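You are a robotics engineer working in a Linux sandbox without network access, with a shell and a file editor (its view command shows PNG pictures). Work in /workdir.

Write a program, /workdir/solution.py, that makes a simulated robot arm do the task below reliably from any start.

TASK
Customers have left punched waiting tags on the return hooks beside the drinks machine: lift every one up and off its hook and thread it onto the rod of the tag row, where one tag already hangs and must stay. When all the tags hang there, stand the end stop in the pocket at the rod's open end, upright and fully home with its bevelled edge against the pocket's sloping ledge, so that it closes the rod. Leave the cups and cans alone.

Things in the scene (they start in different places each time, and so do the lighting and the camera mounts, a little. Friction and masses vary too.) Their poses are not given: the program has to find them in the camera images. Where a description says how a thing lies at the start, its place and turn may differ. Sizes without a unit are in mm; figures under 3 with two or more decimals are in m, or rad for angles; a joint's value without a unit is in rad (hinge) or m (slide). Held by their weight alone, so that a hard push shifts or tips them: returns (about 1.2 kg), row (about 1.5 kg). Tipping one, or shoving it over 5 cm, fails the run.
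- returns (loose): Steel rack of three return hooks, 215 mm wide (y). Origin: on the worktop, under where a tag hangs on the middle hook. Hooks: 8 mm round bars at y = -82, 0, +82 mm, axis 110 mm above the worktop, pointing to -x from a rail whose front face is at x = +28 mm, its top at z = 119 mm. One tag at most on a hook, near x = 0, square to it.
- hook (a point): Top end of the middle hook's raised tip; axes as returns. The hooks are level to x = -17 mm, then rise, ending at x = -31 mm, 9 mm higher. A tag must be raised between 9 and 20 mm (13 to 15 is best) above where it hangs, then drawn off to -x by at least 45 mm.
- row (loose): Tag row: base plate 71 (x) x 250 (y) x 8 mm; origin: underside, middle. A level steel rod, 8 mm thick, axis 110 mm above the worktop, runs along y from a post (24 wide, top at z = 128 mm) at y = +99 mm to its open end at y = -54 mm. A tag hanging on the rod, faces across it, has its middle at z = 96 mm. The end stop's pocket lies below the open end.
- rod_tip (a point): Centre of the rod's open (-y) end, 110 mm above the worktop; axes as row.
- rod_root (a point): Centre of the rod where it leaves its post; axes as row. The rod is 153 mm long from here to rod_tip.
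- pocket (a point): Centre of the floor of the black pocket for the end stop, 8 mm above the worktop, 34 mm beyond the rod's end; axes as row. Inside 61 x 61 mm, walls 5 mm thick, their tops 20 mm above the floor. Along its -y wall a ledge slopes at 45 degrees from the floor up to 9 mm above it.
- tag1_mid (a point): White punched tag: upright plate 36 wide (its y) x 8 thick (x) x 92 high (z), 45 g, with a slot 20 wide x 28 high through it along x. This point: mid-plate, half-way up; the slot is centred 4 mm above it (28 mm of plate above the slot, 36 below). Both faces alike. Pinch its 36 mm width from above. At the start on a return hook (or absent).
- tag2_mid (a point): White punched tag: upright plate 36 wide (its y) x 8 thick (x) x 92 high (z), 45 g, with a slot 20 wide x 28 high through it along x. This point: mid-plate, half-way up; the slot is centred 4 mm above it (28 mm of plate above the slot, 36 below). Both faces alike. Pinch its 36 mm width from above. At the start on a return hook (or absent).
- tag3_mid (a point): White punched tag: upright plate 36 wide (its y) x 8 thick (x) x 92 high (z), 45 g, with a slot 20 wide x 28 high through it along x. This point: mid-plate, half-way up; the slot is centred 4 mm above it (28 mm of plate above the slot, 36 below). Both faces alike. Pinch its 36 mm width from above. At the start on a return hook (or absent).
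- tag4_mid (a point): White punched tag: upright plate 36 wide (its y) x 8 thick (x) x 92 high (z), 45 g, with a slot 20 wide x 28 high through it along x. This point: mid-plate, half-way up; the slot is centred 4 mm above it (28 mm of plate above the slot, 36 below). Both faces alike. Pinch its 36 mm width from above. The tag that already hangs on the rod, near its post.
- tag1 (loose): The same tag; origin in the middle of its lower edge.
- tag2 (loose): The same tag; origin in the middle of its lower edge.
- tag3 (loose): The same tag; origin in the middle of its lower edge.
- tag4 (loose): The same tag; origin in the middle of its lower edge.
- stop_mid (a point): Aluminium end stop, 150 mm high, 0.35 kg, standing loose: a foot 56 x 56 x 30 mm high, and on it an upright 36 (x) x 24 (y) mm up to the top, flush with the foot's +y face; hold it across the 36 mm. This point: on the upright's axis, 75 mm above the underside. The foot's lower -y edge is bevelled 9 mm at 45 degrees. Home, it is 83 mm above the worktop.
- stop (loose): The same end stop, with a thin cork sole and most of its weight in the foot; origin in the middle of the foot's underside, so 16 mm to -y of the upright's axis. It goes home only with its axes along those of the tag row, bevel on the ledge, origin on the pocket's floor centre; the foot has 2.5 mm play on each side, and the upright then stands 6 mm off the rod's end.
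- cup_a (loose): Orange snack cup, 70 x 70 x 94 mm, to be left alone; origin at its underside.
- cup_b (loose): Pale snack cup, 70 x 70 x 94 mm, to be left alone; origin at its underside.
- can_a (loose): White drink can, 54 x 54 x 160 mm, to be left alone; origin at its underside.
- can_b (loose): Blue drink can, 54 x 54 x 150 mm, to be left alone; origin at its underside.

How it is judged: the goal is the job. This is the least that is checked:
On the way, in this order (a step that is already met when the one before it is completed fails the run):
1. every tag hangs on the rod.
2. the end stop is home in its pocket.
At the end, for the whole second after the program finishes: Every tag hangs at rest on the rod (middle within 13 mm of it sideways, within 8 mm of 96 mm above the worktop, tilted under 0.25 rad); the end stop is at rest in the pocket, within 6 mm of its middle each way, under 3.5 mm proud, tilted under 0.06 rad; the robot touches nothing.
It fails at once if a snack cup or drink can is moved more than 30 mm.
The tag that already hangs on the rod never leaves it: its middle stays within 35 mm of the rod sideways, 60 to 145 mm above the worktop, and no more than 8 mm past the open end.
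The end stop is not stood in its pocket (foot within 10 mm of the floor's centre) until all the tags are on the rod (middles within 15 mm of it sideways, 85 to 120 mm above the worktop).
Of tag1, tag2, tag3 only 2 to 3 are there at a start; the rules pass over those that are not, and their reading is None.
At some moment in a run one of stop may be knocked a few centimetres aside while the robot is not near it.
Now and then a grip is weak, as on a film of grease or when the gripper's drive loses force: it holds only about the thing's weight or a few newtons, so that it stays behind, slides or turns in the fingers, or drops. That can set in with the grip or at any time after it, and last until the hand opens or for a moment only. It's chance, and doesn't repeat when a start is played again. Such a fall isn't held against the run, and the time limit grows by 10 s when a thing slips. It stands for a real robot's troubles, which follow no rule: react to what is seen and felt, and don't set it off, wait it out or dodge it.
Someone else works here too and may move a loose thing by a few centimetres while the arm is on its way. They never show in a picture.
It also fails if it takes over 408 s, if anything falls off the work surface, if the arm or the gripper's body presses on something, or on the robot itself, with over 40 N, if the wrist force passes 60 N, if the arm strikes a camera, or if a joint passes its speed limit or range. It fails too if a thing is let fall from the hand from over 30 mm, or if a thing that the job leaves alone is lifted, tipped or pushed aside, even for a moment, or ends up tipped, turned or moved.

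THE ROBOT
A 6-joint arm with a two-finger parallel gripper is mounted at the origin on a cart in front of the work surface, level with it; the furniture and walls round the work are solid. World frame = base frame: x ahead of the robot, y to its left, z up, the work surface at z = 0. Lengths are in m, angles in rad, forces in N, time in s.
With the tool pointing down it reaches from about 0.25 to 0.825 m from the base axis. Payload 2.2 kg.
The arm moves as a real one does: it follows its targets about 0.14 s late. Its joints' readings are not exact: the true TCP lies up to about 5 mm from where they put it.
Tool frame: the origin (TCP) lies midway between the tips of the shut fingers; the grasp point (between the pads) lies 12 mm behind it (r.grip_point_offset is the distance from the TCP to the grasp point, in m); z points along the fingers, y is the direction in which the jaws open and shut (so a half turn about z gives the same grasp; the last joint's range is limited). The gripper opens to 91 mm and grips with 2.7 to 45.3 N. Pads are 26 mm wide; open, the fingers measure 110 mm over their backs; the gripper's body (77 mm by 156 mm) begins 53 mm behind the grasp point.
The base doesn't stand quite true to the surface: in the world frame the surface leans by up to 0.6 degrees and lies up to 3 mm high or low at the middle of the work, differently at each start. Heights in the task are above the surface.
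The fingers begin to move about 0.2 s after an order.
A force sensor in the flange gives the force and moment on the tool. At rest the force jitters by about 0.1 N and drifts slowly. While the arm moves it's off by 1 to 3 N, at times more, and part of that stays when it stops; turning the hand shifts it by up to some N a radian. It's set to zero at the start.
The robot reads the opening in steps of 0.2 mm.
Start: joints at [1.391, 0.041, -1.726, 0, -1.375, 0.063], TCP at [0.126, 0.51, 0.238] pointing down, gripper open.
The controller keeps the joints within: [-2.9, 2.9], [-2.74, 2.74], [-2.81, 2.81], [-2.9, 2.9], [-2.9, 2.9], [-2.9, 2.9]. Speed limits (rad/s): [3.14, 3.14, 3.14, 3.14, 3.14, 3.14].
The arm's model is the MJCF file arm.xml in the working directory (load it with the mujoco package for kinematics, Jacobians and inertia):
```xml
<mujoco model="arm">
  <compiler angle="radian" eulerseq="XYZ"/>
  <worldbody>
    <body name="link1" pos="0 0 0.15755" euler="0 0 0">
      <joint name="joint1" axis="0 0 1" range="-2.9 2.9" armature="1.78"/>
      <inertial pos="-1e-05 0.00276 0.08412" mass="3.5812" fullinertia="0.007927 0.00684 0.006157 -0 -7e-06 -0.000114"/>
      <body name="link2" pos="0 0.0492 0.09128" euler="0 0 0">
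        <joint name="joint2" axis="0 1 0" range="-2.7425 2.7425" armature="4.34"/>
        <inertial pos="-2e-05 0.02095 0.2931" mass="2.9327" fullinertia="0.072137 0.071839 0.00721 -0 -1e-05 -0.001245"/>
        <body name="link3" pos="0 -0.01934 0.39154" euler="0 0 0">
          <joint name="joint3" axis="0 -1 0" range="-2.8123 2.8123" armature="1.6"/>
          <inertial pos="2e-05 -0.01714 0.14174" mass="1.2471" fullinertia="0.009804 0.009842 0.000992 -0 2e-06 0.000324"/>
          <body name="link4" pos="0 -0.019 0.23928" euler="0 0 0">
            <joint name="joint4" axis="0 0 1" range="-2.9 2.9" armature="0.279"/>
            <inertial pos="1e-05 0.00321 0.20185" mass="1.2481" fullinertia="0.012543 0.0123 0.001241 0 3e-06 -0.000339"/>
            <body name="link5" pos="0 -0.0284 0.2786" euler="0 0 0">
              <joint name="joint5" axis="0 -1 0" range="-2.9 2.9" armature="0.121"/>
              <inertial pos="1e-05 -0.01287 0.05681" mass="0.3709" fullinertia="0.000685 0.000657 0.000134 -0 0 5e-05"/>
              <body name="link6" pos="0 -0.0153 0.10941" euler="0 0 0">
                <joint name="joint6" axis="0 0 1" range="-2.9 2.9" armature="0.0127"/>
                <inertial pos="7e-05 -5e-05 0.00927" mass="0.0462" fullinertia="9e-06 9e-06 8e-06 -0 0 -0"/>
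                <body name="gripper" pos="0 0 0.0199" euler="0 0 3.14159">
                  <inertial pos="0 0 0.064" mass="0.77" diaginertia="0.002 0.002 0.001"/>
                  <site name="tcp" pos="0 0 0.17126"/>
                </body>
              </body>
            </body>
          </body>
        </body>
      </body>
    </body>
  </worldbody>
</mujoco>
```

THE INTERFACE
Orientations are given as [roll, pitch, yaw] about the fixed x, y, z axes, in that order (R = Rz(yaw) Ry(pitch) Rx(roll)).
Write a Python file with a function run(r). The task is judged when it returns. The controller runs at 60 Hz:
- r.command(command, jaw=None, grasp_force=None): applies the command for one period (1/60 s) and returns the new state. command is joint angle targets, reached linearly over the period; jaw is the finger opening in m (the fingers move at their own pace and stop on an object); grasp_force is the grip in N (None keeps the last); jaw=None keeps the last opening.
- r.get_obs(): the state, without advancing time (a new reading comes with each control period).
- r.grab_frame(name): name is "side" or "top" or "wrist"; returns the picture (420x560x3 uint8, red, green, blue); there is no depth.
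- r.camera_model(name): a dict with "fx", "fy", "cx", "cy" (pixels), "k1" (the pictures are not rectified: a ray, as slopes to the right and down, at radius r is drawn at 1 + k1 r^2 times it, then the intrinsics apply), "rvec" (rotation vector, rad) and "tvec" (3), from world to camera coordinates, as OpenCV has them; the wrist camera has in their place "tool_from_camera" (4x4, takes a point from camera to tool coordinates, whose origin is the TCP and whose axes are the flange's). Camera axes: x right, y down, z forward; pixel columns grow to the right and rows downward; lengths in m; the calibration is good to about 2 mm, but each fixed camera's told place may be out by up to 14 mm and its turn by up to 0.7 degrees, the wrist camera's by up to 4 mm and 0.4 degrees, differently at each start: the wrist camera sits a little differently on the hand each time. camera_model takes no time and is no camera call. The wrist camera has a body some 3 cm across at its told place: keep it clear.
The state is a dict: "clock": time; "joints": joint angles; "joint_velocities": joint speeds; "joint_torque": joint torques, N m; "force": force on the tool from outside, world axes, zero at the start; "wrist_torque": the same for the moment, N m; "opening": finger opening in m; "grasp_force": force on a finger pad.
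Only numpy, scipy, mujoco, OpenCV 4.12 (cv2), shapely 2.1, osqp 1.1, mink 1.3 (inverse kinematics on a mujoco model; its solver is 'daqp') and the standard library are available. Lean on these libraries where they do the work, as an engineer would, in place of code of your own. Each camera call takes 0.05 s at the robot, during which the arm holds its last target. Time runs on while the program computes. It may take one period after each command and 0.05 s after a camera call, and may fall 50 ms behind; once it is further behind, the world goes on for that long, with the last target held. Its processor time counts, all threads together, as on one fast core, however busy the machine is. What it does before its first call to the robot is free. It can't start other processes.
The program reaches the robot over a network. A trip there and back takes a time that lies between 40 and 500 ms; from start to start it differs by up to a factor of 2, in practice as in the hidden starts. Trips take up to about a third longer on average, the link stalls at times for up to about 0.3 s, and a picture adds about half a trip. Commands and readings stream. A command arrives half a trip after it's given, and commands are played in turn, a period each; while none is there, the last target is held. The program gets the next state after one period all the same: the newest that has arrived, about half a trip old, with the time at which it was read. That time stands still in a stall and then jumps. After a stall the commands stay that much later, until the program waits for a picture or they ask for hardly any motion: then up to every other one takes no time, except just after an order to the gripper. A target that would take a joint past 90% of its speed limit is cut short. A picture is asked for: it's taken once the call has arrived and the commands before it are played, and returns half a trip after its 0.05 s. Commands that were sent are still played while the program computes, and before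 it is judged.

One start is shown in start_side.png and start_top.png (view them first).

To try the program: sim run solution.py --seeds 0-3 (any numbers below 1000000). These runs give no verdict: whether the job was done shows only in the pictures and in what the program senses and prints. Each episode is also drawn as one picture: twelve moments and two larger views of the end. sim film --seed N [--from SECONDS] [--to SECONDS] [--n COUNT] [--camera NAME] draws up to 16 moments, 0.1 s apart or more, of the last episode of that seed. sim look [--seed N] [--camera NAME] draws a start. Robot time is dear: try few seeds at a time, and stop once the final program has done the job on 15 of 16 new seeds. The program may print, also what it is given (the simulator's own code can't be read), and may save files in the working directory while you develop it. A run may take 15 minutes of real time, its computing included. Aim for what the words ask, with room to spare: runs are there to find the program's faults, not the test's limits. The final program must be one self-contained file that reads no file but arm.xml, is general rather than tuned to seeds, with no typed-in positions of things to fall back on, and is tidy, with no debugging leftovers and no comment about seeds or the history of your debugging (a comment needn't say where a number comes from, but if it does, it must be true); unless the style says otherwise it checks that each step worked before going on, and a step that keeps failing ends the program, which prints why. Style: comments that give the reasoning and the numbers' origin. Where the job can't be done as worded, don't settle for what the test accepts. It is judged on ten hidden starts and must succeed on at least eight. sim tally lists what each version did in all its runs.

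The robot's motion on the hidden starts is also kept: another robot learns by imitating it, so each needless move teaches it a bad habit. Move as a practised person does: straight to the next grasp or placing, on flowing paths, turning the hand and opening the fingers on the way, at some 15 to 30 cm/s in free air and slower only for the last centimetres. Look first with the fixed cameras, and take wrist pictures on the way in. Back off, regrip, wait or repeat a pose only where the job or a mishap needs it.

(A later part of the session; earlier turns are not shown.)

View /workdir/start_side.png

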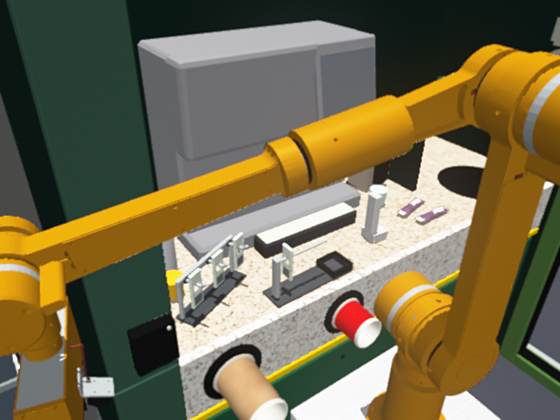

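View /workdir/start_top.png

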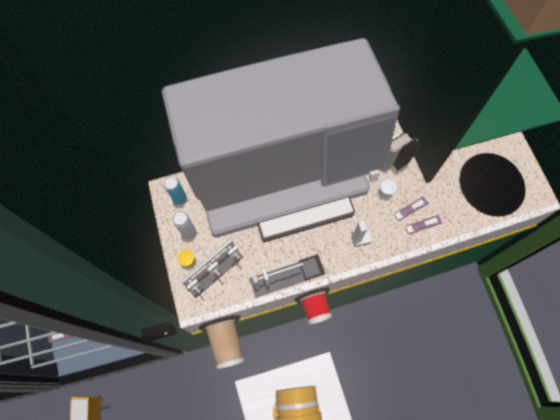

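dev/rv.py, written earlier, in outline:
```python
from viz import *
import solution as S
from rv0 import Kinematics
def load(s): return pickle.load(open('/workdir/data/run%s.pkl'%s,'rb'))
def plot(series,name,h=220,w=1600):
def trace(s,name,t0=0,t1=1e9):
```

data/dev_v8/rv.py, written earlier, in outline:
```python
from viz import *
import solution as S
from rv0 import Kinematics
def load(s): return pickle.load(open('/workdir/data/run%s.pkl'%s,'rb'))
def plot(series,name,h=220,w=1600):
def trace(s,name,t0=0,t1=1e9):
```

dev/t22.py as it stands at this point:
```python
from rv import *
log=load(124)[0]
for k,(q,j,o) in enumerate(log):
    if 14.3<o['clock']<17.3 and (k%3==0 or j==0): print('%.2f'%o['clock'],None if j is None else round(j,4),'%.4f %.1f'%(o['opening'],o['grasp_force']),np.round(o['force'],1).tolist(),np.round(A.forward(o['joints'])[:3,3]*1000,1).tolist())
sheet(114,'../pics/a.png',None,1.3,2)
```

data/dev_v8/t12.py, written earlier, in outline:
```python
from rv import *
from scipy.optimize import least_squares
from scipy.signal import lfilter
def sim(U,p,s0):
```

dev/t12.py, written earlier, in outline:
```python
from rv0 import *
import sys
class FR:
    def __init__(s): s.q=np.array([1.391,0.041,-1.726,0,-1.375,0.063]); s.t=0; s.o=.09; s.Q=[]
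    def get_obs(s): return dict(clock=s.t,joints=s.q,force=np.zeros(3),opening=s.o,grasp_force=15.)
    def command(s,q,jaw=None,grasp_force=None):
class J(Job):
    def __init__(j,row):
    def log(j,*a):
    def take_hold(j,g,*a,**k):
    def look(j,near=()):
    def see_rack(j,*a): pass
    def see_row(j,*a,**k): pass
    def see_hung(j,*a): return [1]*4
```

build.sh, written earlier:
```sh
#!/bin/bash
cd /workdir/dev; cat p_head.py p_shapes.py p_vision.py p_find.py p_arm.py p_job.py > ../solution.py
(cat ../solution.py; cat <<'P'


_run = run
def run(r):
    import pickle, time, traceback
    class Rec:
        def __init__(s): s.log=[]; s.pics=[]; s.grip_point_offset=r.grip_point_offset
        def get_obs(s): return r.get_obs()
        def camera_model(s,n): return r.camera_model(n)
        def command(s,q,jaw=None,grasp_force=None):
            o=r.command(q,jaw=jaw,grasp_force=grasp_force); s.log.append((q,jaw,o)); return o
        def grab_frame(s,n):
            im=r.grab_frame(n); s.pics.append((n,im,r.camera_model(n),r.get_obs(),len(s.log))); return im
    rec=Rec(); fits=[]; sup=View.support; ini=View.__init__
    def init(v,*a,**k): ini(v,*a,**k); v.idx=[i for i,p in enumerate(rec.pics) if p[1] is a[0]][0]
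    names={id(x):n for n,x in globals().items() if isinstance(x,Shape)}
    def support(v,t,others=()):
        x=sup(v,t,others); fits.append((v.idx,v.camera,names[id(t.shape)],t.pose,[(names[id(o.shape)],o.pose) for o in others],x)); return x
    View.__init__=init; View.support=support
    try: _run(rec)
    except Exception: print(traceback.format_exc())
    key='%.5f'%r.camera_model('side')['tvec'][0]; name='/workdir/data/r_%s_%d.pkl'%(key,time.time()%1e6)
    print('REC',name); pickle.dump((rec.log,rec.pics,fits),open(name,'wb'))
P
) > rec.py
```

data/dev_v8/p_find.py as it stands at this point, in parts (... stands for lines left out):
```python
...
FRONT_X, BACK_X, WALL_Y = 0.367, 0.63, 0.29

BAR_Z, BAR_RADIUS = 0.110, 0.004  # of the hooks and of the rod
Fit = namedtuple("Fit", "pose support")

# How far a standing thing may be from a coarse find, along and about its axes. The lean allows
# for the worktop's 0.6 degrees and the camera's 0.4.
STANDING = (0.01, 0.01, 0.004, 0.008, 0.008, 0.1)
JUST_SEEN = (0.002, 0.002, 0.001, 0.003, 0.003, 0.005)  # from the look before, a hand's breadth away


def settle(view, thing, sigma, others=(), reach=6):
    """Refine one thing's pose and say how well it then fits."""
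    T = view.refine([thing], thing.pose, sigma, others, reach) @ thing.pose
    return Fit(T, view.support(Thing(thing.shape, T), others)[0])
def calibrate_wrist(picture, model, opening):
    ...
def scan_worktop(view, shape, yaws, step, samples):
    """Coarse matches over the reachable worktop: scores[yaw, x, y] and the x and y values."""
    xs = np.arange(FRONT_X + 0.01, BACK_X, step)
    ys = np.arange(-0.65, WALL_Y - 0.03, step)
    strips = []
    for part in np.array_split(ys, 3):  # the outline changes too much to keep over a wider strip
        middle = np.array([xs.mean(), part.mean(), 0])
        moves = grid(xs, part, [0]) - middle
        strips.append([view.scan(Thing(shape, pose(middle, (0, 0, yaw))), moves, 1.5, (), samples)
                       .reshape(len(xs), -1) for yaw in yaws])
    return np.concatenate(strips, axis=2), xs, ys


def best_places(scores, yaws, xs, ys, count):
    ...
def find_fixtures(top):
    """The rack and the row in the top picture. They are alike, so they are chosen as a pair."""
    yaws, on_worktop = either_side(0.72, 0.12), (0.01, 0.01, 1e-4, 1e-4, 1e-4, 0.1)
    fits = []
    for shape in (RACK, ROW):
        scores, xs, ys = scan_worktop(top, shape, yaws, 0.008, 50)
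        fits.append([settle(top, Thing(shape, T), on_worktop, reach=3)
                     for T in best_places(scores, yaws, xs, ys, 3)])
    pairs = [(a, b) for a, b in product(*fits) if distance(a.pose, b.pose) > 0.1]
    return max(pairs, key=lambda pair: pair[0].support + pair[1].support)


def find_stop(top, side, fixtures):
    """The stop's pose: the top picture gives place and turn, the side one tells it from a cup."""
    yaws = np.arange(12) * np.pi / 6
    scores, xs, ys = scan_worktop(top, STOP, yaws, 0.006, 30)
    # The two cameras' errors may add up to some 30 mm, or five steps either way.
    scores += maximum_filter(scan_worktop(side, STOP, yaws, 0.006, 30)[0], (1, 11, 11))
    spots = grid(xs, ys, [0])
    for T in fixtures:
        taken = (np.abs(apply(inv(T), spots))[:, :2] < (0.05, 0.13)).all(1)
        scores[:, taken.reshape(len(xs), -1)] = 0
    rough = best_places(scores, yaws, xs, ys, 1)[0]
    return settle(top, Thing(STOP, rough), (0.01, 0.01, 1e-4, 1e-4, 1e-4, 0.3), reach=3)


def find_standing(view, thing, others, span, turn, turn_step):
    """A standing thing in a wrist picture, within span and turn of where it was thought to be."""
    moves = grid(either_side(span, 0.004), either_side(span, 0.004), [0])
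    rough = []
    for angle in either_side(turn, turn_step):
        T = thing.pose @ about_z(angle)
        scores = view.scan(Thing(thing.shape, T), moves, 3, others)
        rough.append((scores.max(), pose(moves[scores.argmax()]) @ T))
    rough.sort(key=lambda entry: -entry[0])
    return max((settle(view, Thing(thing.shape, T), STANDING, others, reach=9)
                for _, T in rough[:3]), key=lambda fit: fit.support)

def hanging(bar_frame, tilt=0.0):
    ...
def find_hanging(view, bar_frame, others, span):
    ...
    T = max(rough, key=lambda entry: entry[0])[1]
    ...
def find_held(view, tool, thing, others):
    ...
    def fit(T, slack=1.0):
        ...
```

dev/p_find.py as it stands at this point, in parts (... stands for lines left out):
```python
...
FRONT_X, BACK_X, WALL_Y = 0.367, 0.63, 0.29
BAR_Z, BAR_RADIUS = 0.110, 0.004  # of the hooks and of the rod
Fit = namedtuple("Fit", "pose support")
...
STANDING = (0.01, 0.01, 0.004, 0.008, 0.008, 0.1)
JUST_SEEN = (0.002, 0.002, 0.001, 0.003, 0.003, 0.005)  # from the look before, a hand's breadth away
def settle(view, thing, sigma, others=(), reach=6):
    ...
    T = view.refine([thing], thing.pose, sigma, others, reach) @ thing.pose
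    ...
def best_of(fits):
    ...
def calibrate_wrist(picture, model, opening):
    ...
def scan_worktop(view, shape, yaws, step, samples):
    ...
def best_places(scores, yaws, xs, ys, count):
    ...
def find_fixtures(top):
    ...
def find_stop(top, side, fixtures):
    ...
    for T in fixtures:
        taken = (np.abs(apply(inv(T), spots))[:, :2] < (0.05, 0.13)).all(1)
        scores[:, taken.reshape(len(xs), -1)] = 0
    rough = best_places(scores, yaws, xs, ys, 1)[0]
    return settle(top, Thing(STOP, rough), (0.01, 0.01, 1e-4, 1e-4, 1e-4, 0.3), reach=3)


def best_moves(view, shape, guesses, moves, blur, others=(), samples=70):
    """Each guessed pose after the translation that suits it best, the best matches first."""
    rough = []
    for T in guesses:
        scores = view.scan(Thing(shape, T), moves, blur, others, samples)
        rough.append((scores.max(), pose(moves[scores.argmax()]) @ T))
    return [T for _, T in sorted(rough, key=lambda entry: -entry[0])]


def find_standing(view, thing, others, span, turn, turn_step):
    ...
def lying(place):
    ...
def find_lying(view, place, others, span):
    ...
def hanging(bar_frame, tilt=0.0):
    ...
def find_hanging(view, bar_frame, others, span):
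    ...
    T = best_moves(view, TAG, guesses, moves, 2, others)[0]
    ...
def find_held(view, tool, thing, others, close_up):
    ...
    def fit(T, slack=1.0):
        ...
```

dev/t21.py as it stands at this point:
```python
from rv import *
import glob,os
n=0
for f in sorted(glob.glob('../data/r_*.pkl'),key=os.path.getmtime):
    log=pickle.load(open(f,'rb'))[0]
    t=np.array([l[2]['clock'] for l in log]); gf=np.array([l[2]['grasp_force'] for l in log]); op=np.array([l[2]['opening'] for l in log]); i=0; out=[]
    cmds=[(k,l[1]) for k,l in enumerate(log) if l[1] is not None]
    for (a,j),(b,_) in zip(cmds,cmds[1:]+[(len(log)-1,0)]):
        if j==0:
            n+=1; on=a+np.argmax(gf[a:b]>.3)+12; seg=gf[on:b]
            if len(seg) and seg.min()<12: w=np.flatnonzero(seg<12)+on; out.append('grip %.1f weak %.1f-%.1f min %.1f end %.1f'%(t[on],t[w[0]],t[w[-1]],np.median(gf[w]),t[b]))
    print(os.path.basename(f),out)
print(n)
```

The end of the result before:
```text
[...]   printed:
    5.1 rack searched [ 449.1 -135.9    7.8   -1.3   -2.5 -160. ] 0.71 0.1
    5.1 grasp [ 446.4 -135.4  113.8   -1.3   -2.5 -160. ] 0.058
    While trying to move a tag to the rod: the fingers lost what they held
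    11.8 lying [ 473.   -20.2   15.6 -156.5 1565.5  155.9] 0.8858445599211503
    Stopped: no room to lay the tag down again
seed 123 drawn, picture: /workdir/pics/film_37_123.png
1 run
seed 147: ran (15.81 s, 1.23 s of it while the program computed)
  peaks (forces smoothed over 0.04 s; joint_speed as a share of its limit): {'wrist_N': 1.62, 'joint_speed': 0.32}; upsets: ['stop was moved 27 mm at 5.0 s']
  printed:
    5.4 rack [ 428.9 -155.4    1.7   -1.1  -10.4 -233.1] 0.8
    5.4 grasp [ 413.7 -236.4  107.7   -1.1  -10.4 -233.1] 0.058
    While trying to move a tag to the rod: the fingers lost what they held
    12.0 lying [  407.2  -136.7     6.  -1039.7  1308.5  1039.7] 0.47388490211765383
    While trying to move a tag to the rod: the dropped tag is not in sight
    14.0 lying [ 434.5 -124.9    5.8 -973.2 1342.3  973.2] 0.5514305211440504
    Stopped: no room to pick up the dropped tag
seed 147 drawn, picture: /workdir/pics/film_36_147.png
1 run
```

```bash
cd /workdir/dev; cat > t22.py <<'E'
from rv import *
trace(114,'../pics/b.png',5.5,18)
log=load(114)[0]
for k,(q,j,o) in enumerate(log):
    if 7.0<o['clock']<8.8 and (k%2==0 or j is not None): print('%.2f'%o['clock'],None if j is None else round(j,4),'%.4f %.1f'%(o['opening'],o['grasp_force']),np.round(o['force'],1).tolist(),np.round(A.forward(o['joints'])[:3,3]*1000,1).tolist())
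sheet(123,'../pics/a1.png',[4],1.3,1); sheet(147,'../pics/a2.png',[4,5],1.3,2)
cv2.imwrite('../pics/a.png',np.hstack([cv2.imread('../pics/a%d.png'%i) for i in (1,2)]))
E
python3 t22.py
```

View /workdir/pics/a.png

View /workdir/pics/b.png

```text
7.03 None 0.0581 0.0 [-2.0, -1.2, -0.4] [461.2, -334.2, 114.3]
7.07 None 0.0581 0.0 [-2.1, -2.1, -0.7] [461.1, -334.1, 112.0]
7.12 None 0.0581 0.0 [-1.6, -1.3, -0.2] [461.0, -334.1, 109.9]
7.15 None 0.0566 0.0 [-1.7, -1.3, 0.1] [461.1, -334.1, 109.3]
7.17 None 0.0550 0.0 [-1.5, -1.1, 0.1] [461.2, -334.1, 109.0]
7.21 None 0.0518 0.0 [-1.4, -1.4, 0.4] [461.3, -334.3, 109.0]
7.23 None 0.0494 0.0 [-1.3, -1.3, 0.5] [461.4, -334.3, 109.0]
7.23 None 0.0494 0.0 [-1.3, -1.3, 0.5] [461.4, -334.3, 109.0]
7.27 None 0.0461 0.0 [-1.6, -1.1, 0.4] [461.5, -334.4, 109.0]
7.30 None 0.0425 0.0 [-1.4, -1.0, 0.5] [461.5, -334.4, 109.0]
7.36 None 0.0360 0.9 [-1.5, -0.8, 0.2] [461.6, -334.4, 109.0]
7.39 None 0.0358 15.0 [-1.5, -1.0, 0.5] [461.6, -334.4, 109.0]
7.42 None 0.0358 15.0 [-1.5, -1.1, 0.4] [461.6, -334.4, 109.0]
7.46 None 0.0358 15.0 [-1.5, -1.1, 0.1] [461.6, -334.4, 109.0]
7.50 None 0.0358 15.0 [-1.6, -1.3, 0.3] [461.6, -334.4, 109.0]
7.53 None 0.0358 15.0 [-1.4, -1.3, 0.5] [461.6, -334.4, 109.0]
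7.57 None 0.0360 11.2 [-1.5, -1.3, 0.2] [461.6, -334.4, 109.0]
7.60 None 0.0360 3.8 [-1.3, -1.3, 0.2] [461.6, -334.4, 109.0]
7.62 None 0.0360 2.7 [-1.6, -1.3, 0.1] [461.6, -334.4, 109.0]
7.66 None 0.0360 2.4 [-1.5, -1.1, 0.2] [461.6, -334.4, 109.0]
7.68 None 0.0360 2.3 [-1.6, -1.1, 0.2] [461.6, -334.4, 109.0]
7.72 None 0.0360 2.3 [-1.5, -1.2, 0.2] [461.6, -334.4, 109.0]
7.75 None 0.0360 2.3 [-1.6, -1.1, 0.3] [461.6, -334.4, 109.0]
7.81 None 0.0360 2.3 [-1.3, -1.4, -0.2] [461.4, -334.3, 109.4]
7.83 None 0.0360 2.3 [-0.9, -1.9, -0.7] [461.0, -334.1, 109.8]
7.83 None 0.0360 2.3 [-0.9, -1.9, -0.7] [461.0, -334.1, 109.8]
7.85 None 0.0360 2.3 [-1.1, -1.8, -0.9] [460.8, -333.9, 110.1]
7.88 None 0.0360 2.3 [-1.6, -1.7, -1.4] [460.3, -333.6, 111.0]
7.96 None 0.0358 15.0 [-1.4, -1.6, -0.7] [460.6, -333.8, 112.9]
8.00 None 0.0358 15.0 [-2.1, -1.6, -1.7] [460.5, -333.7, 112.8]
8.03 0.056 0.0358 15.0 [-1.7, -1.7, -1.1] [460.5, -333.7, 112.8]
8.05 None 0.0358 15.0 [-2.1, -1.3, -1.6] [460.5, -333.7, 112.8]
8.11 None 0.0358 15.0 [-1.5, -1.4, -1.3] [460.5, -333.7, 112.8]
8.13 None 0.0358 15.0 [-1.5, -1.4, -1.0] [460.5, -333.7, 112.8]
8.16 None 0.0358 15.0 [-1.7, -1.1, -0.9] [460.6, -333.8, 112.8]
8.19 None 0.0358 15.0 [-1.7, -1.2, -0.8] [461.1, -334.1, 112.6]
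8.23 None 0.0358 15.0 [-1.6, -1.2, -1.6] [461.6, -334.4, 112.1]
8.27 None 0.0358 15.0 [-1.8, -1.0, -1.5] [461.9, -334.6, 111.6]
8.30 None 0.0358 15.0 [-1.7, -0.7, -1.6] [462.0, -334.7, 111.2]
8.33 None 0.0358 15.0 [-2.6, -0.2, 1.2] [462.1, -334.7, 110.9]
8.38 None 0.0358 15.0 [-2.9, -0.2, 3.7] [462.1, -334.8, 110.8]
8.41 None 0.0358 15.0 [-3.0, 0.2, 3.9] [462.1, -334.8, 110.8]
8.45 None 0.0360 2.1 [-3.0, 0.2, 3.1] [462.2, -334.8, 110.8]
8.48 None 0.0377 0.0 [-2.7, -0.6, -1.4] [462.3, -334.9, 110.5]
8.51 None 0.0396 0.0 [-1.9, -1.1, -0.5] [462.4, -335.0, 110.4]
8.53 None 0.0420 0.0 [-2.7, -0.9, -1.4] [462.4, -334.9, 110.1]
8.57 None 0.0454 0.0 [-1.9, -1.2, -0.8] [462.4, -334.9, 110.0]
8.58 None 0.0470 0.0 [-2.3, -1.0, -0.9] [462.3, -334.9, 109.9]
8.61 None 0.0497 0.0 [-2.2, -1.0, -0.6] [462.3, -334.9, 109.8]
8.64 None 0.0528 0.0 [-2.4, -1.3, -0.8] [462.3, -334.9, 109.7]
8.70 None 0.0550 0.0 [-2.3, -1.1, -0.6] [462.3, -334.9, 109.7]
8.75 None 0.0557 0.0 [-2.1, -1.0, -0.5] [462.3, -334.9, 109.7]
8.78 None 0.0559 0.0 [-2.3, -1.1, -0.8] [462.3, -334.9, 109.7]
```

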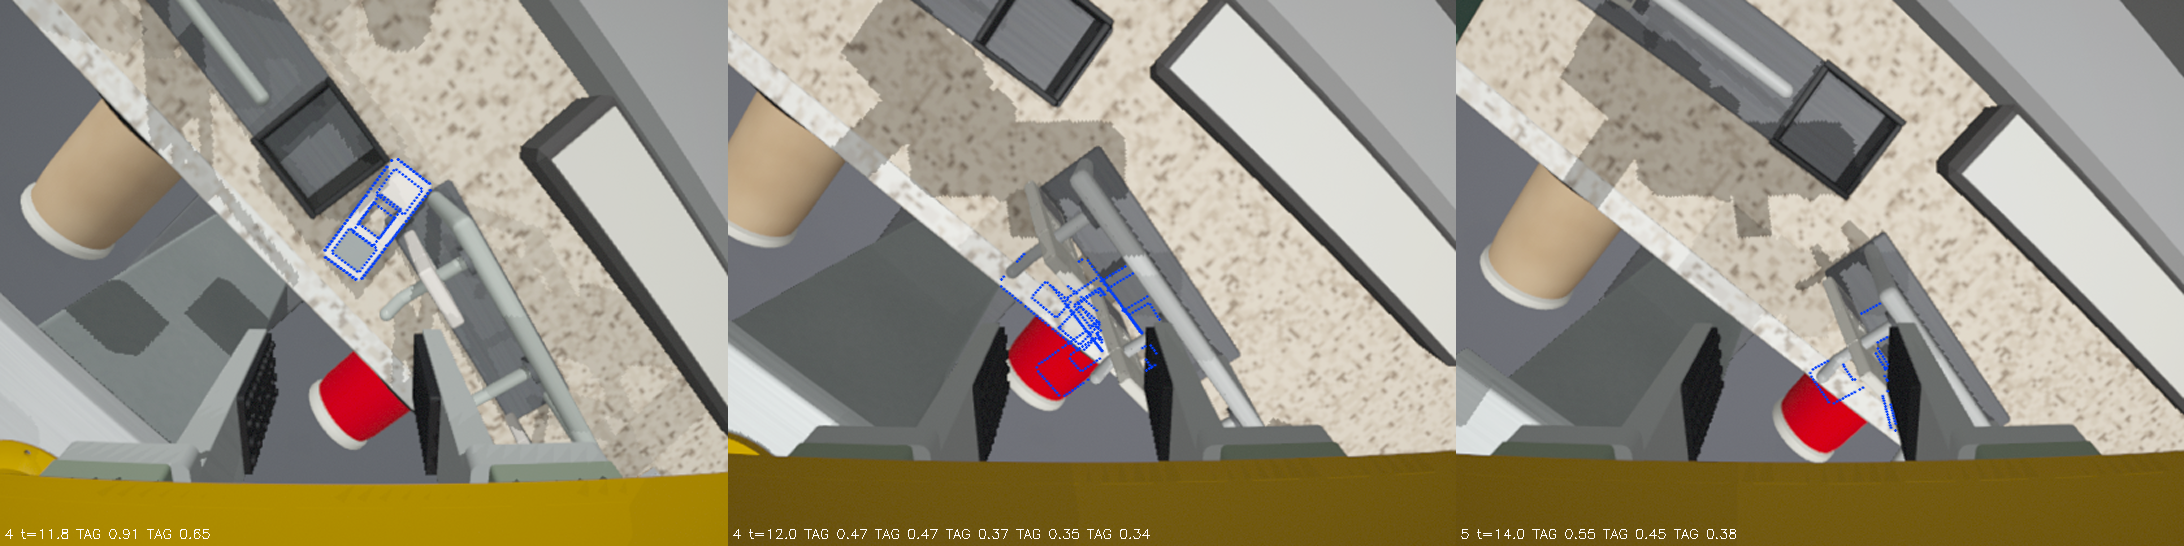

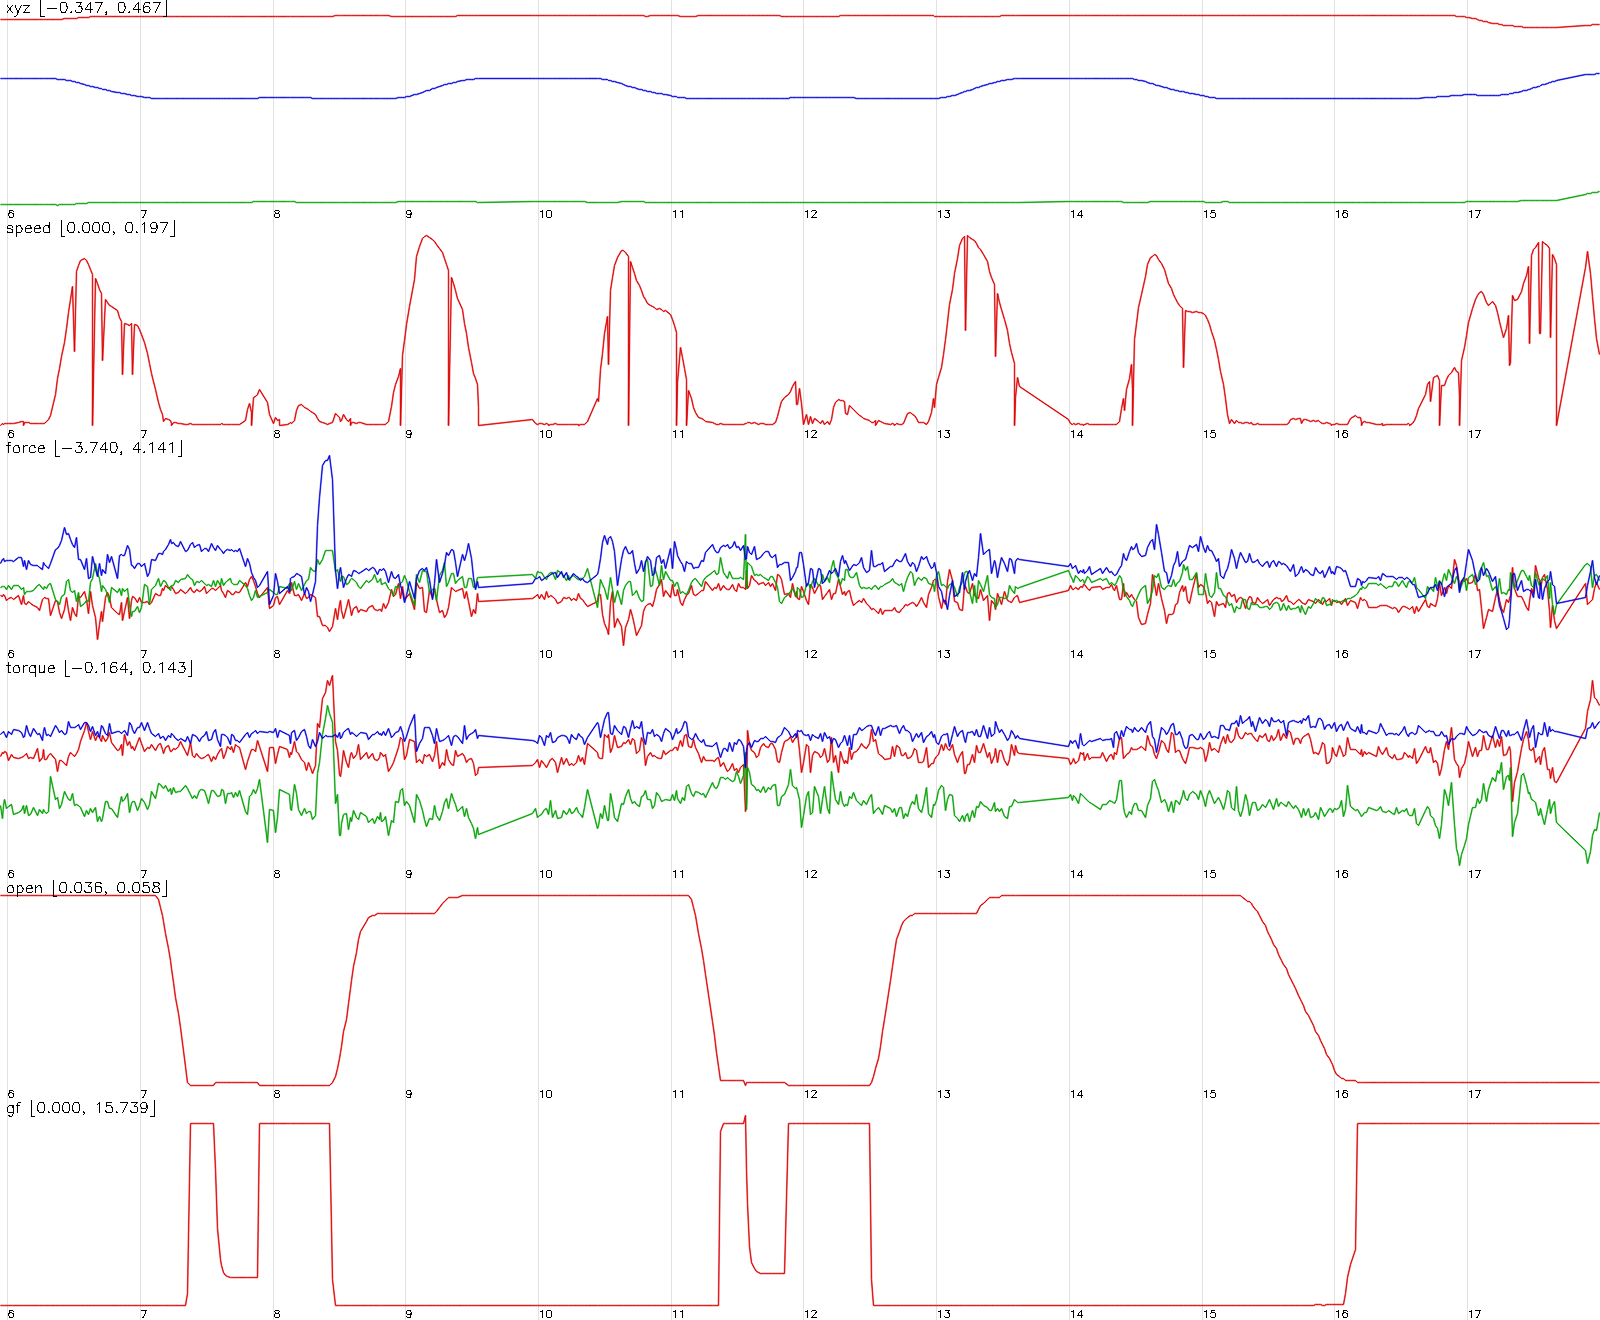

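```bash
cd /workdir/dev; grep -E "row|stop" ../data/o1 | tail -4;  grep -E " row " ../data/last_114.txt | tail -2; cat > t26.py <<'E'
from rv import load,Thing
from t12 import *
log,pics,fits=load(114)
j=J(R[14]); g=lambda n:[f for f in fits if f[2]==n]
j.rack=g('RACK')[-1][3]; j.row=g('ROW')[-1][3]; st=g('STOP')[0][3]; top=max([f for f in g('RACK') if f[0]==0],key=lambda f:f[5][0])[3]; j.stop=pose(j.rack[:3,3]-top[:3,3])@st
print(show(j.rack),show(j.row),show(j.stop)); j.waiting={}; j.hung=[hanging(inv(j.row)@j.rod_frame(y)) for y in (.072,.018,-.005,-.028)]; j.arm.target=K.inverse(j.rod_frame(-.03)@shift(z=.08)@DOWN)
cl=K.clearance; out=[]
def c(poses,o,things,q=None,**k):
    g=cl(poses,o,things,q,**k); out.append(round(g*1000)); return g
K.clearance=c
try: j.plan_stop()
except Failure as e: print(e)
print(np.array(out).reshape(-1,3)[:30].T)
E
python3 t26.py
```

```text
    39.6 row [493.9  63.   -2.2  -4.1 -13.2  11.7] 0.95
    41.6 row [493.3  62.   -2.1  -4.1 -13.4   9.7] 0.92
    43.5 row [493.3  62.7  -0.9  -0.9 -12.9   9.2] 0.9
    Stopped: no room to pick up the end stop
    41.6 row [493.3  62.   -2.1  -4.1 -13.4   9.7] 0.92
    43.5 row [493.3  62.7  -0.9  -0.9 -12.9   9.2] 0.9
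[ 473.8 -253.7    1.2   -7.8  -11.   -92.8] [493.3  62.7  -0.9  -0.9 -12.9   9.2] [ 636.2  182.     1.2   -0.     0.  1179.7]
no room to pick up the end stop
[[-14 -14 -14 -14 -14 -14 -14  -6 -40 -14  -6 -40  -6 -31 -40  -6 -31 -59 -31 -27 -58 -31 -33 -56 -27 -33 -50 -33 -33 -50]
 [-14 -14 -14 -14 -14 -18 -14   8 -44 -18   8 -43   2 -40 -42   2 -40 -68 -40 -11 -61 -40 -62 -54 -19 -62 -51 -62 -62 -45]
 [  8   8   8   8   8   8   8   8   8   8   8   8   8   8   8   8   8   7   8   8   7   8   8   7   8   8  -5   8   8  -5]]
```

```bash
cd /workdir/dev; cat > t27.py <<'E'
from rv import *
from scipy.ndimage import maximum_filter
log,pics,fits=load(114)
top,side=(fixed_view(p[1],p[2]) for p in pics[:2]); rack,row=find_fixtures(top)
yaws=np.arange(12)*np.pi/6; s1,xs,ys=scan_worktop(top,STOP,yaws,.006,30); s2=maximum_filter(scan_worktop(side,STOP,yaws,.006,30)[0],(1,11,11))
for T in best_places(s1+s2,yaws,xs,ys,6):
    i,j=np.argmin(abs(xs-T[0,3])),np.argmin(abs(ys-T[1,3])); k=(s1+s2)[:,i,j].argmax(); f=settle(top,Thing(STOP,T),(0.01, 0.01, 1e-4, 1e-4, 1e-4, 0.3), reach=3); print(show(T),s1[k,i,j],s2[k,i,j],f.support)
save('../pics/a.png',np.hstack([cv2.resize(p[1][100:380,130:480],None,fx=3,fy=3,interpolation=cv2.INTER_CUBIC) for p in pics[:2]]))
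E
python3 t27.py; ls ../data | head -80 | tr '\n' ' '; cat survey*.py 2>/dev/null | head -30; ls
```

View /workdir/pics/a.png

```text
[ 617.   166.     0.     0.     0.  1047.2] 0.836483 0.8089321 0.45538790505559834
[ 401.  -422.     0.     0.     0.   523.6] 0.729147 0.8798478 0.7532153432986752
[ 611. -596.    0.    0.    0.    0.] 0.6610106 0.7696832 0.474444601098145
[ 473.   -44.     0.     0.     0.  1570.8] 0.80080485 0.51757956 0.7870009110870763
[ 485.  -188.     0.     0.     0.  1570.8] 0.7180054 0.58415866 0.6243418496347891
[ 431.  -374.     0.     0.     0.   523.6] 0.4091775 0.8798478 0.4559511604017531
all.txt dev_v8 fit1.pkl last.txt last_113.txt last_114.txt last_123.txt last_124.txt last_147.txt layouts.npy o1 o2 o3 p1.pkl p2_0.21869.pkl p2_0.22294.pkl p3.pkl r_0.21096_219626.pkl r_0.21658_221272.pkl r_0.21676_219922.pkl r_0.21676_220967.pkl r_0.21869_218860.pkl r_0.21869_219626.pkl r_0.21869_219940.pkl r_0.22294_219627.pkl r_0.22391_219590.pkl r_0.22391_219928.pkl r_0.22391_220965.pkl r_0.22573_221268.pkl r_0.22802_221871.pkl r_0.22936_220959.pkl r_0.22936_221267.pkl r_0.23109_220969.pkl r_0.23704_221650.pkl r_0.23733_221578.pkl r_0.24032_221873.pkl r_0.24421_221264.pkl r_0.24609_221680.pkl r_0.24609_221919.pkl run0.pkl run1.pkl run102.pkl run110.pkl run111.pkl run113.pkl run114.pkl run120.pkl run121.pkl run123.pkl run124.pkl run139.pkl run146.pkl run147.pkl run3.pkl s0.pkl s1.pkl s2.pkl s3.pkl s4.pkl s5.pkl s6.pkl s7.pkl build.sh
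common.py
go.sh
inj.sh
inj_113.py
inj_114.py
inj_123.py
inj_124.py
inj_147.py
inject.py
p_arm.py
p_find.py
p_head.py
p_job.py
p_shapes.py
p_vision.py
probe0.py
probe1.py
probe2.py
probe2_tail.py
probe3.py
probe3_tail.py
rec.py
rv.py
rv0.py
sub.py
t1.py
t10.py
t11.py
t12.py
t13.py
t14.py
t15.py
t16.py
t17.py
t18.py
t2.py
t20.py
t21.py
t22.py
t23.py
t24.py
t25.py
t26.py
t27.py
t3.py
t4.py
t5.py
t6.py
t7.py
t8.py
t9.py
v0.py
v1.py
v2.py
v3.py
v4.py
v5.py
viz.py
```

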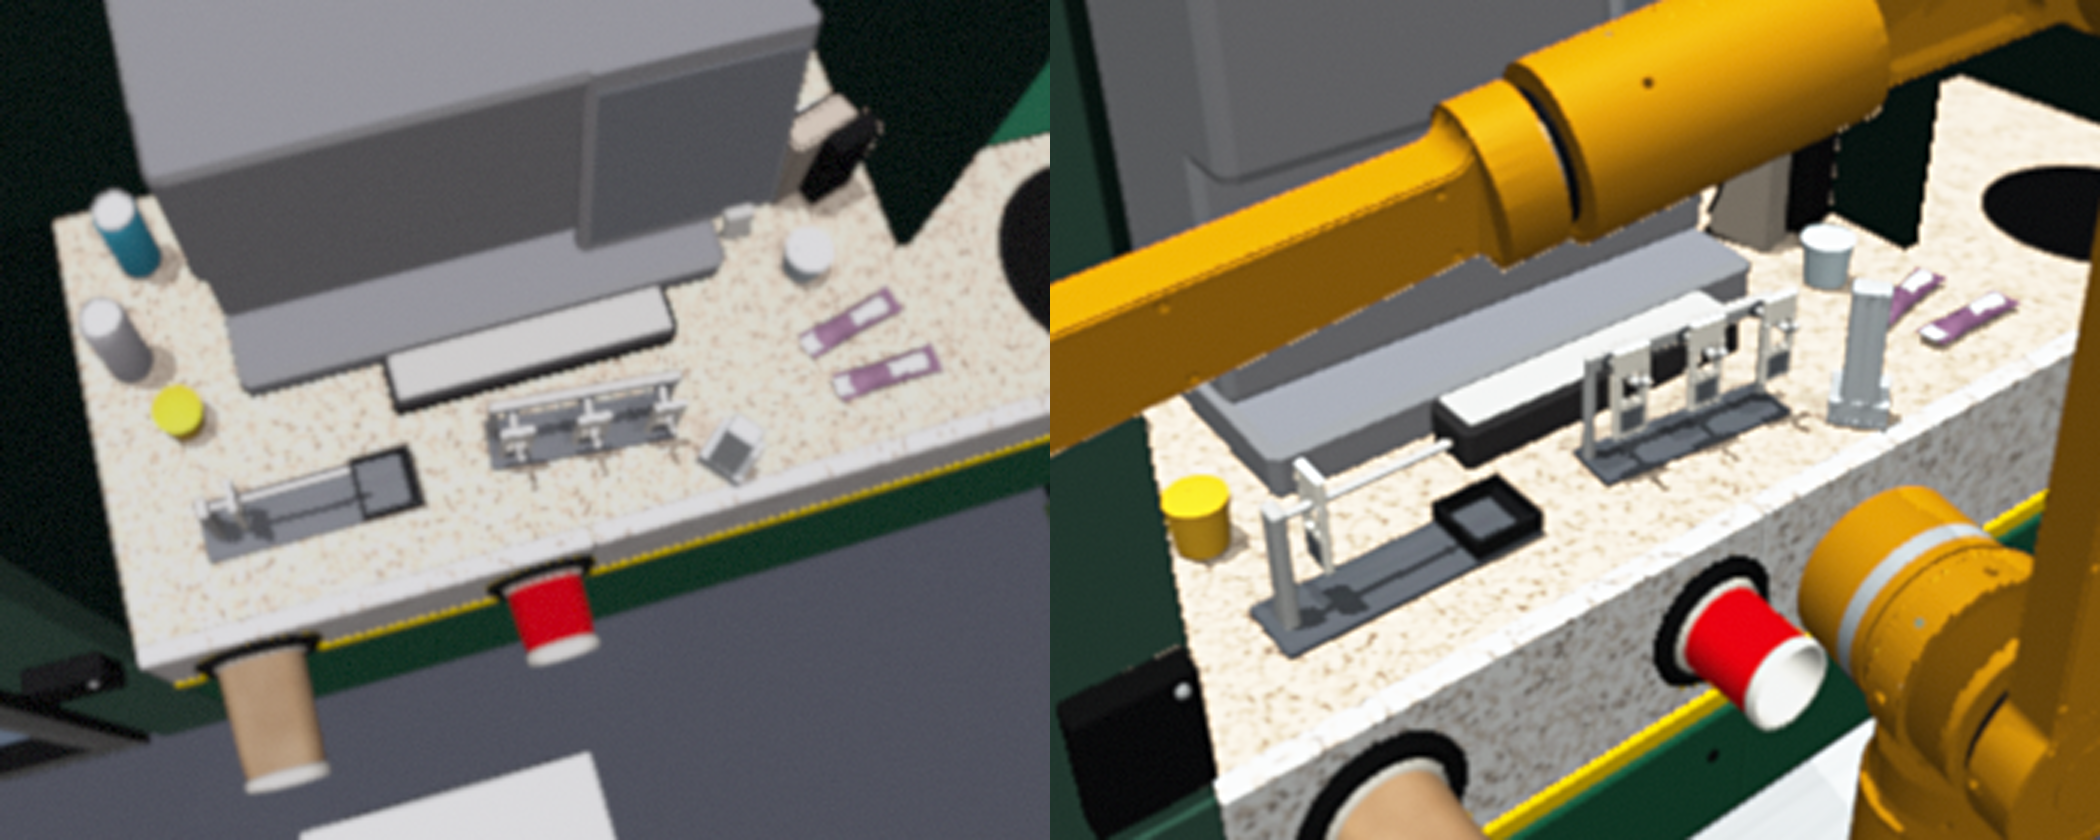

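```bash
cd /workdir/dev; cat t10.py | head -30; ls ../pics | wc -l; ls ../pics | grep -i look | head -4
```

```text
from rv import *
from common import tri
out,fx,C,m,ms,mt=pickle.load(open('../data/p3.pkl','rb'))
def ray(i,uv):
    uv=(np.array(uv)-[840*(i%2),630*(i//2)]+.5)/1.5-.5
    d=np.array([(uv[0]-m['cx'])/m['fx'],(uv[1]-m['cy'])/m['fy']]); x=d.copy()
    for _ in range(10): x=d/(1+m['k1']*(x@x))
    T=out[i][2]@C; return T[:3,3],unit(T[:3,:3]@np.r_[x,1])
for n,a in {'panel glass low left':[(0,(687,259)),(1,(1243,280)),(2,(126,916)),(4,(166,1416))],'panel frame low left':[(0,(672,279)),(1,(1236,301)),(2,(126,935)),(4,(163,1443))],'glass low right':[(1,(1556,281)),(2,(438,914)),(3,(1076,829)),(4,(536,1411))],
'lever top left':[(1,(1476,290)),(2,(354,923)),(3,(985,843)),(4,(440,1422))],'lever bottom left':[(1,(1468,349)),(2,(357,984)),(3,(1004,908)),(4,(440,1501))],'lever bottom right':[(1,(1512,349)),(2,(403,984)),(3,(1050,908)),(4,(495,1501))],
'tray top right':[(0,(733,499)),(3,(1042,1084)),(4,(394,1745))],'partition foot':[(2,(672,1141)),(3,(1400,1068)),(4,(759,1733))],'cup top':[(1,(1558,490)),(3,(1242,1052)),(4,(609,1712))]}.items():
    p,e=tri([ray(i,uv) for i,uv in a]); print(n,p*1000,np.array(e)*1000)
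def on(i,uv,ax,val):
    o,v=ray(i,uv); return 1000*(o+v*(val-o[ax])/v[ax])
y=tri([ray(i,uv) for i,uv in [(0,(687,259)),(1,(1243,280)),(2,(126,916)),(4,(166,1416))]])[0][1]
print('glass left edge',on(0,(746,0),1,y),on(2,(50,632),1,y),on(4,(138,1262),1,y),on(0,(716,130),1,y))
print('overhang',on(0,(120,190),1,.1),on(0,(50,0),1,.1),on(0,(300,187),0,.67))
print('cup',on(0,(75,487),2,.055),'can',on(0,(63,328),2,.16))
44
look_1.png
look_2.png
look_3.png
```

```bash
cd /workdir/dev; grep -l layouts *.py; sed -n 1,40p $(grep -l "layouts" t[0-9].py | head -1); ls ../pics; sim look --help 2>&1 | head
```

```text
t11.py
t12.py
t8.py
from rv import *
d=pickle.load(open('/workdir/data/s0.pkl','rb')); ref=cv2.imread('../looks/ref.png'); print(ref.shape, abs(ref[...,::-1].astype(int)-d['top']).mean())
G=lambda im:cv2.GaussianBlur(cv2.cvtColor(im,cv2.COLOR_BGR2GRAY).astype(np.float32),(0,0),2)
mask=np.zeros((420,560),np.uint8); cv2.fillPoly(mask,[np.array([[135,165],[190,165],[205,240],[400,170],[559,110],[559,250],[185,385]])],255)
rows=[];ims=[]
for s in range(100,148):
    im=cv2.imread('../looks/top%d.png'%s); sh=(0,0); W=np.array([[1,0,sh[0]],[0,1,sh[1]]],np.float32)
    try:
        for b in(12,4): W=cv2.findTransformECC(cv2.GaussianBlur(G(ref),(0,0),b),cv2.GaussianBlur(G(im),(0,0),b),W,cv2.MOTION_EUCLIDEAN)[1]
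        W=cv2.findTransformECC(G(ref),G(im),W,cv2.MOTION_AFFINE,(3,50,1e-5),mask)[1]
    except cv2.error: print('ecc fail')
    w=cv2.warpAffine(im,W,(560,420),flags=cv2.INTER_CUBIC|cv2.WARP_INVERSE_MAP)[...,::-1].copy(); top=fixed_view(w,d['top_m']); a,b=find_fixtures(top); st=find_stop(top,top,(a.pose,b.pose))
    rows.append(np.r_[s,d6(a.pose)[[0,1,5]],a.support,d6(b.pose)[[0,1,5]],b.support,d6(st.pose)[[0,1,5]],st.support]); ims.append(draw(w,top,[Thing(RACK,a.pose),Thing(ROW,b.pose),Thing(STOP,st.pose)],1.5,gam=1)[255:495,220:640])
R=np.array(rows); print(R); print(R.min(0),R.max(0),sep='\n'); np.save('../data/layouts.npy',R)
save('../pics/a.png',np.vstack([np.hstack(ims[i:i+5]) for i in range(0,45,5)]))
a.png
a1.png
a2.png
b.png
c.png
film_11_0.png
film_11_1.png
film_13_0.png
film_13_1.png
film_14_0.png
film_18_0.png
film_18_1.png
film_18_102.png
film_18_110.png
film_20_0.png
film_20_1.png
film_24_0.png
film_24_1.png
film_24_102.png
film_24_146.png
film_28_102.png
film_28_111.png
film_28_120.png
film_28_146.png
film_32_111.png
film_32_121.png
film_32_139.png
film_32_3.png
film_33_113.png
film_34_124.png
film_35_114.png
film_36_147.png
film_37_123.png
film_38_114.png
film_9_0.png
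look_1.png
look_2.png
look_3.png
part_0_0.png
part_1_1.png
part_2_102.png
part_3_102.png
part_4_0.png
part_5_139.png
usage: sim look [-h] [--seed SEED] [--camera CAMERA]

options:
  -h, --help       show this help message and exit
  --seed SEED
  --camera CAMERA
```

```bash
cd /workdir/dev; python3 - <<'E'
s=open('p_find.py').read()
a=s.index('def find_stop('); b=s.index('def best_moves(')
s=s[:a]+'''def find_stop(top, side, fixtures):
    """The stop's pose. From above a cup or a can looks much like it, so the side view has a say."""
    yaws = np.arange(12) * np.pi / 6
    scores, xs, ys = scan_worktop(top, STOP, yaws, 0.006, 30)
    spots = grid(xs, ys, [0])
    for T in fixtures:
        taken = (np.abs(apply(inv(T), spots))[:, :2] < (0.05, 0.13)).all(1)
        scores[:, taken.reshape(len(xs), -1)] = 0
    moves = grid(*[either_side(0.03, 0.003)] * 2, [0])  # the two cameras' errors may add up to this

    def merit(fit):
        T = best_moves(side, STOP, [fit.pose], moves, 1.5)[0]
        return fit.support + settle(side, Thing(STOP, T), ON_WORKTOP, reach=3).support

    fits = [best_of(settle(top, Thing(STOP, T @ about_z(turn)), ON_WORKTOP, reach=3) for turn in (-0.2, 0.2))
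            for T in best_places(scores, yaws, xs, ys, 5)]
    DBG.append(sorted([(round(float(merit(f)),2),round(float(f.support),2),np.round(f.pose[:2,3],2).tolist()) for f in fits])[::-1])
    return max(fits, key=merit)


'''+s[b:]
s=s.replace('''    yaws, on_worktop = either_side(0.72, 0.12), (0.01, 0.01, 1e-4, 1e-4, 1e-4, 0.1)
''','''    yaws = either_side(0.72, 0.12)
''').replace('on_worktop, reach=3','ON_WORKTOP, reach=3').replace('JUST_SEEN =','DBG=[]\nON_WORKTOP = (0.01, 0.01, 1e-4, 1e-4, 1e-4, 0.15)  # a fixed camera cannot tell height and lean\nJUST_SEEN =',1)
s=s.replace("xs = np.arange(FRONT_X + 0.01, BACK_X, step)","xs = np.arange(FRONT_X + 0.01, BACK_X - 0.035, step)  # nearer the machine the hand has no room")
open('p_find.py','w').write(s)
E
sed -i '/maximum_filter/d' p_head.py; ./build.sh; cat > t28.py <<'E'
from rv import *
import glob
seen=set(); D=[]
for f in sorted(glob.glob('../data/r_*.pkl')):
    if f[:17] in seen: continue
    seen.add(f[:17]); p=pickle.load(open(f,'rb'))[1]; D.append((f,p[0][1],p[0][2],p[1][1],p[1][2]))
for i in range(8): d=pickle.load(open('../data/s%d.pkl'%i,'rb')); D.append((i,d['top'],d['top_m'],d['side'],d['side_m']))
for n,a,am,b,bm in D:
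    t=time.time(); top,side=fixed_view(a,am),fixed_view(b,bm); r,w=find_fixtures(top); st=find_stop(top,side,(r.pose,w.pose)); print(str(n)[-18:],'%.2f %.2f %.2f'%(time.time()-t,r.support,w.support),S.DBG[-1][:3])
E
python3 t28.py; python3 - <<'E'
s=open('/workdir/dev/t8.py').read().replace("np.save('../data/layouts.npy',R)","O=np.load('../data/layouts.npy'); print(np.abs(R-O).max(0)); print(np.abs(R-O)[:,11].round())").replace("print(R); ","").replace("    rows.append","    print(s,S.DBG[-1][:2]) if S.DBG[-1][0][1]-S.DBG[-1][1][1]<.2 else 0\n    rows.append")
open('/workdir/dev/t29.py','w').write(s)
E
python3 t29.py
```

```text
0.21096_219626.pkl 0.31 0.70 0.72 [(1.47, 0.93, [0.47, -0.41]), (0.95, 0.57, [0.59, -0.57]), (0.81, 0.61, [0.57, -0.09])]
0.21658_221272.pkl 0.31 0.70 0.76 [(1.61, 0.88, [0.49, -0.45]), (1.01, 0.57, [0.53, -0.12]), (1.0, 0.55, [0.37, 0.24])]
0.21676_219922.pkl 0.32 0.66 0.62 [(1.67, 0.93, [0.5, -0.39]), (0.94, 0.49, [0.59, 0.15]), (0.94, 0.45, [0.55, 0.17])]
0.21869_218860.pkl 0.33 0.63 0.71 [(1.46, 0.79, [0.4, -0.46]), (1.01, 0.58, [0.58, -0.07]), (0.93, 0.53, [0.46, -0.56])]
0.22294_219627.pkl 0.32 0.68 0.74 [(1.58, 0.92, [0.55, -0.47]), (1.03, 0.59, [0.37, 0.25]), (1.02, 0.58, [0.54, -0.57])]
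0.22391_219590.pkl 0.30 0.63 0.68 [(1.72, 0.9, [0.43, -0.41]), (0.99, 0.55, [0.37, -0.64]), (0.88, 0.43, [0.38, -0.55])]
0.22573_221268.pkl 0.29 0.77 0.76 [(1.66, 0.92, [0.44, -0.39]), (0.87, 0.4, [0.37, -0.51]), (0.85, 0.43, [0.38, -0.62])]
0.22802_221871.pkl 0.32 0.64 0.71 [(1.76, 0.93, [0.46, -0.39]), (0.89, 0.43, [0.38, -0.52]), (0.86, 0.42, [0.37, -0.63])]
0.22936_220959.pkl 0.31 0.67 0.72 [(1.8, 0.95, [0.48, -0.47]), (0.9, 0.6, [0.59, -0.1]), (0.9, 0.44, [0.48, 0.24])]
0.23109_220969.pkl 0.28 0.83 0.76 [(1.69, 0.85, [0.46, -0.5]), (0.96, 0.51, [0.59, -0.56]), (0.94, 0.5, [0.37, 0.23])]
0.23704_221650.pkl 0.28 0.64 0.74 [(1.47, 0.92, [0.48, -0.32]), (1.07, 0.62, [0.38, 0.24]), (0.94, 0.49, [0.38, -0.26])]
0.23733_221578.pkl 0.28 0.80 0.75 [(1.44, 0.83, [0.46, -0.47]), (0.86, 0.43, [0.6, 0.23]), (0.86, 0.41, [0.38, -0.48])]
0.24032_221873.pkl 0.28 0.70 0.75 [(1.65, 0.84, [0.41, -0.43]), (0.98, 0.55, [0.59, -0.53]), (0.94, 0.54, [0.59, -0.09])]
0.24421_221264.pkl 0.28 0.64 0.75 [(1.73, 0.94, [0.5, -0.46]), (1.0, 0.49, [0.58, -0.54]), (0.87, 0.41, [0.54, -0.5])]
0.24609_221680.pkl 0.27 0.61 0.72 [(1.49, 0.75, [0.4, -0.42]), (1.08, 0.53, [0.6, -0.6]), (0.94, 0.46, [0.6, 0.16])]
0 0.28 0.68 0.74 [(1.58, 0.92, [0.55, -0.47]), (1.0, 0.57, [0.37, 0.25]), (0.99, 0.58, [0.54, -0.57])]
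1 0.30 0.63 0.71 [(1.46, 0.79, [0.4, -0.46]), (1.03, 0.6, [0.58, -0.07]), (0.92, 0.52, [0.46, -0.56])]
2 0.31 0.67 0.77 [(1.8, 0.95, [0.47, -0.43]), (1.0, 0.59, [0.37, 0.25]), (0.95, 0.43, [0.37, -0.49])]
3 0.31 0.70 0.76 [(1.6, 0.88, [0.49, -0.45]), (0.98, 0.57, [0.53, -0.12]), (0.97, 0.55, [0.37, 0.24])]
4 0.31 0.68 0.74 [(1.43, 0.82, [0.47, -0.37]), (0.95, 0.49, [0.56, 0.2]), (0.84, 0.57, [0.58, -0.08])]
5 0.32 0.74 0.74 [(1.54, 0.85, [0.45, -0.46]), (1.03, 0.47, [0.6, 0.21]), (0.99, 0.47, [0.59, -0.54])]
6 0.31 0.64 0.73 [(1.63, 0.85, [0.47, -0.48]), (0.93, 0.52, [0.37, -0.36]), (0.91, 0.5, [0.37, 0.25])]
7 0.31 0.72 0.77 [(1.48, 0.88, [0.49, -0.4]), (0.96, 0.56, [0.37, 0.25]), (0.89, 0.5, [0.48, -0.58])]
(420, 560, 3) 1.7167474489795918
114 [(1.52, 0.76, [0.42, -0.41]), (1.18, 0.59, [0.6, -0.09])]
119 [(1.45, 0.73, [0.42, -0.38]), (1.14, 0.6, [0.38, 0.25])]
[  100.     420.99  -292.63  -545.28     0.47   430.4   -266.85  -212.       0.63   417.74  -485.97 -3073.8      0.73]
[ 147.    537.35  159.43  395.79    0.84  534.45  149.9   178.13    0.78  520.7  -311.91 3086.59    0.96]
[ 0.    5.57 18.71 16.22  0.14  0.07  0.07  1.22  0.    0.41  0.38 46.55  0.01]
[16. 12. 19. 13. 29. 19. 36. 19. 16. 42. 47. 25. 33. 20. 26. 35. 16.  3. 27. 44. 41. 22. 25. 38. 24. 31. 41.  1. 32. 15. 23. 17. 34. 17. 42.  9. 25.  2. 20. 32. 15. 30. 28. 26. 15.  9. 10. 12.]
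```

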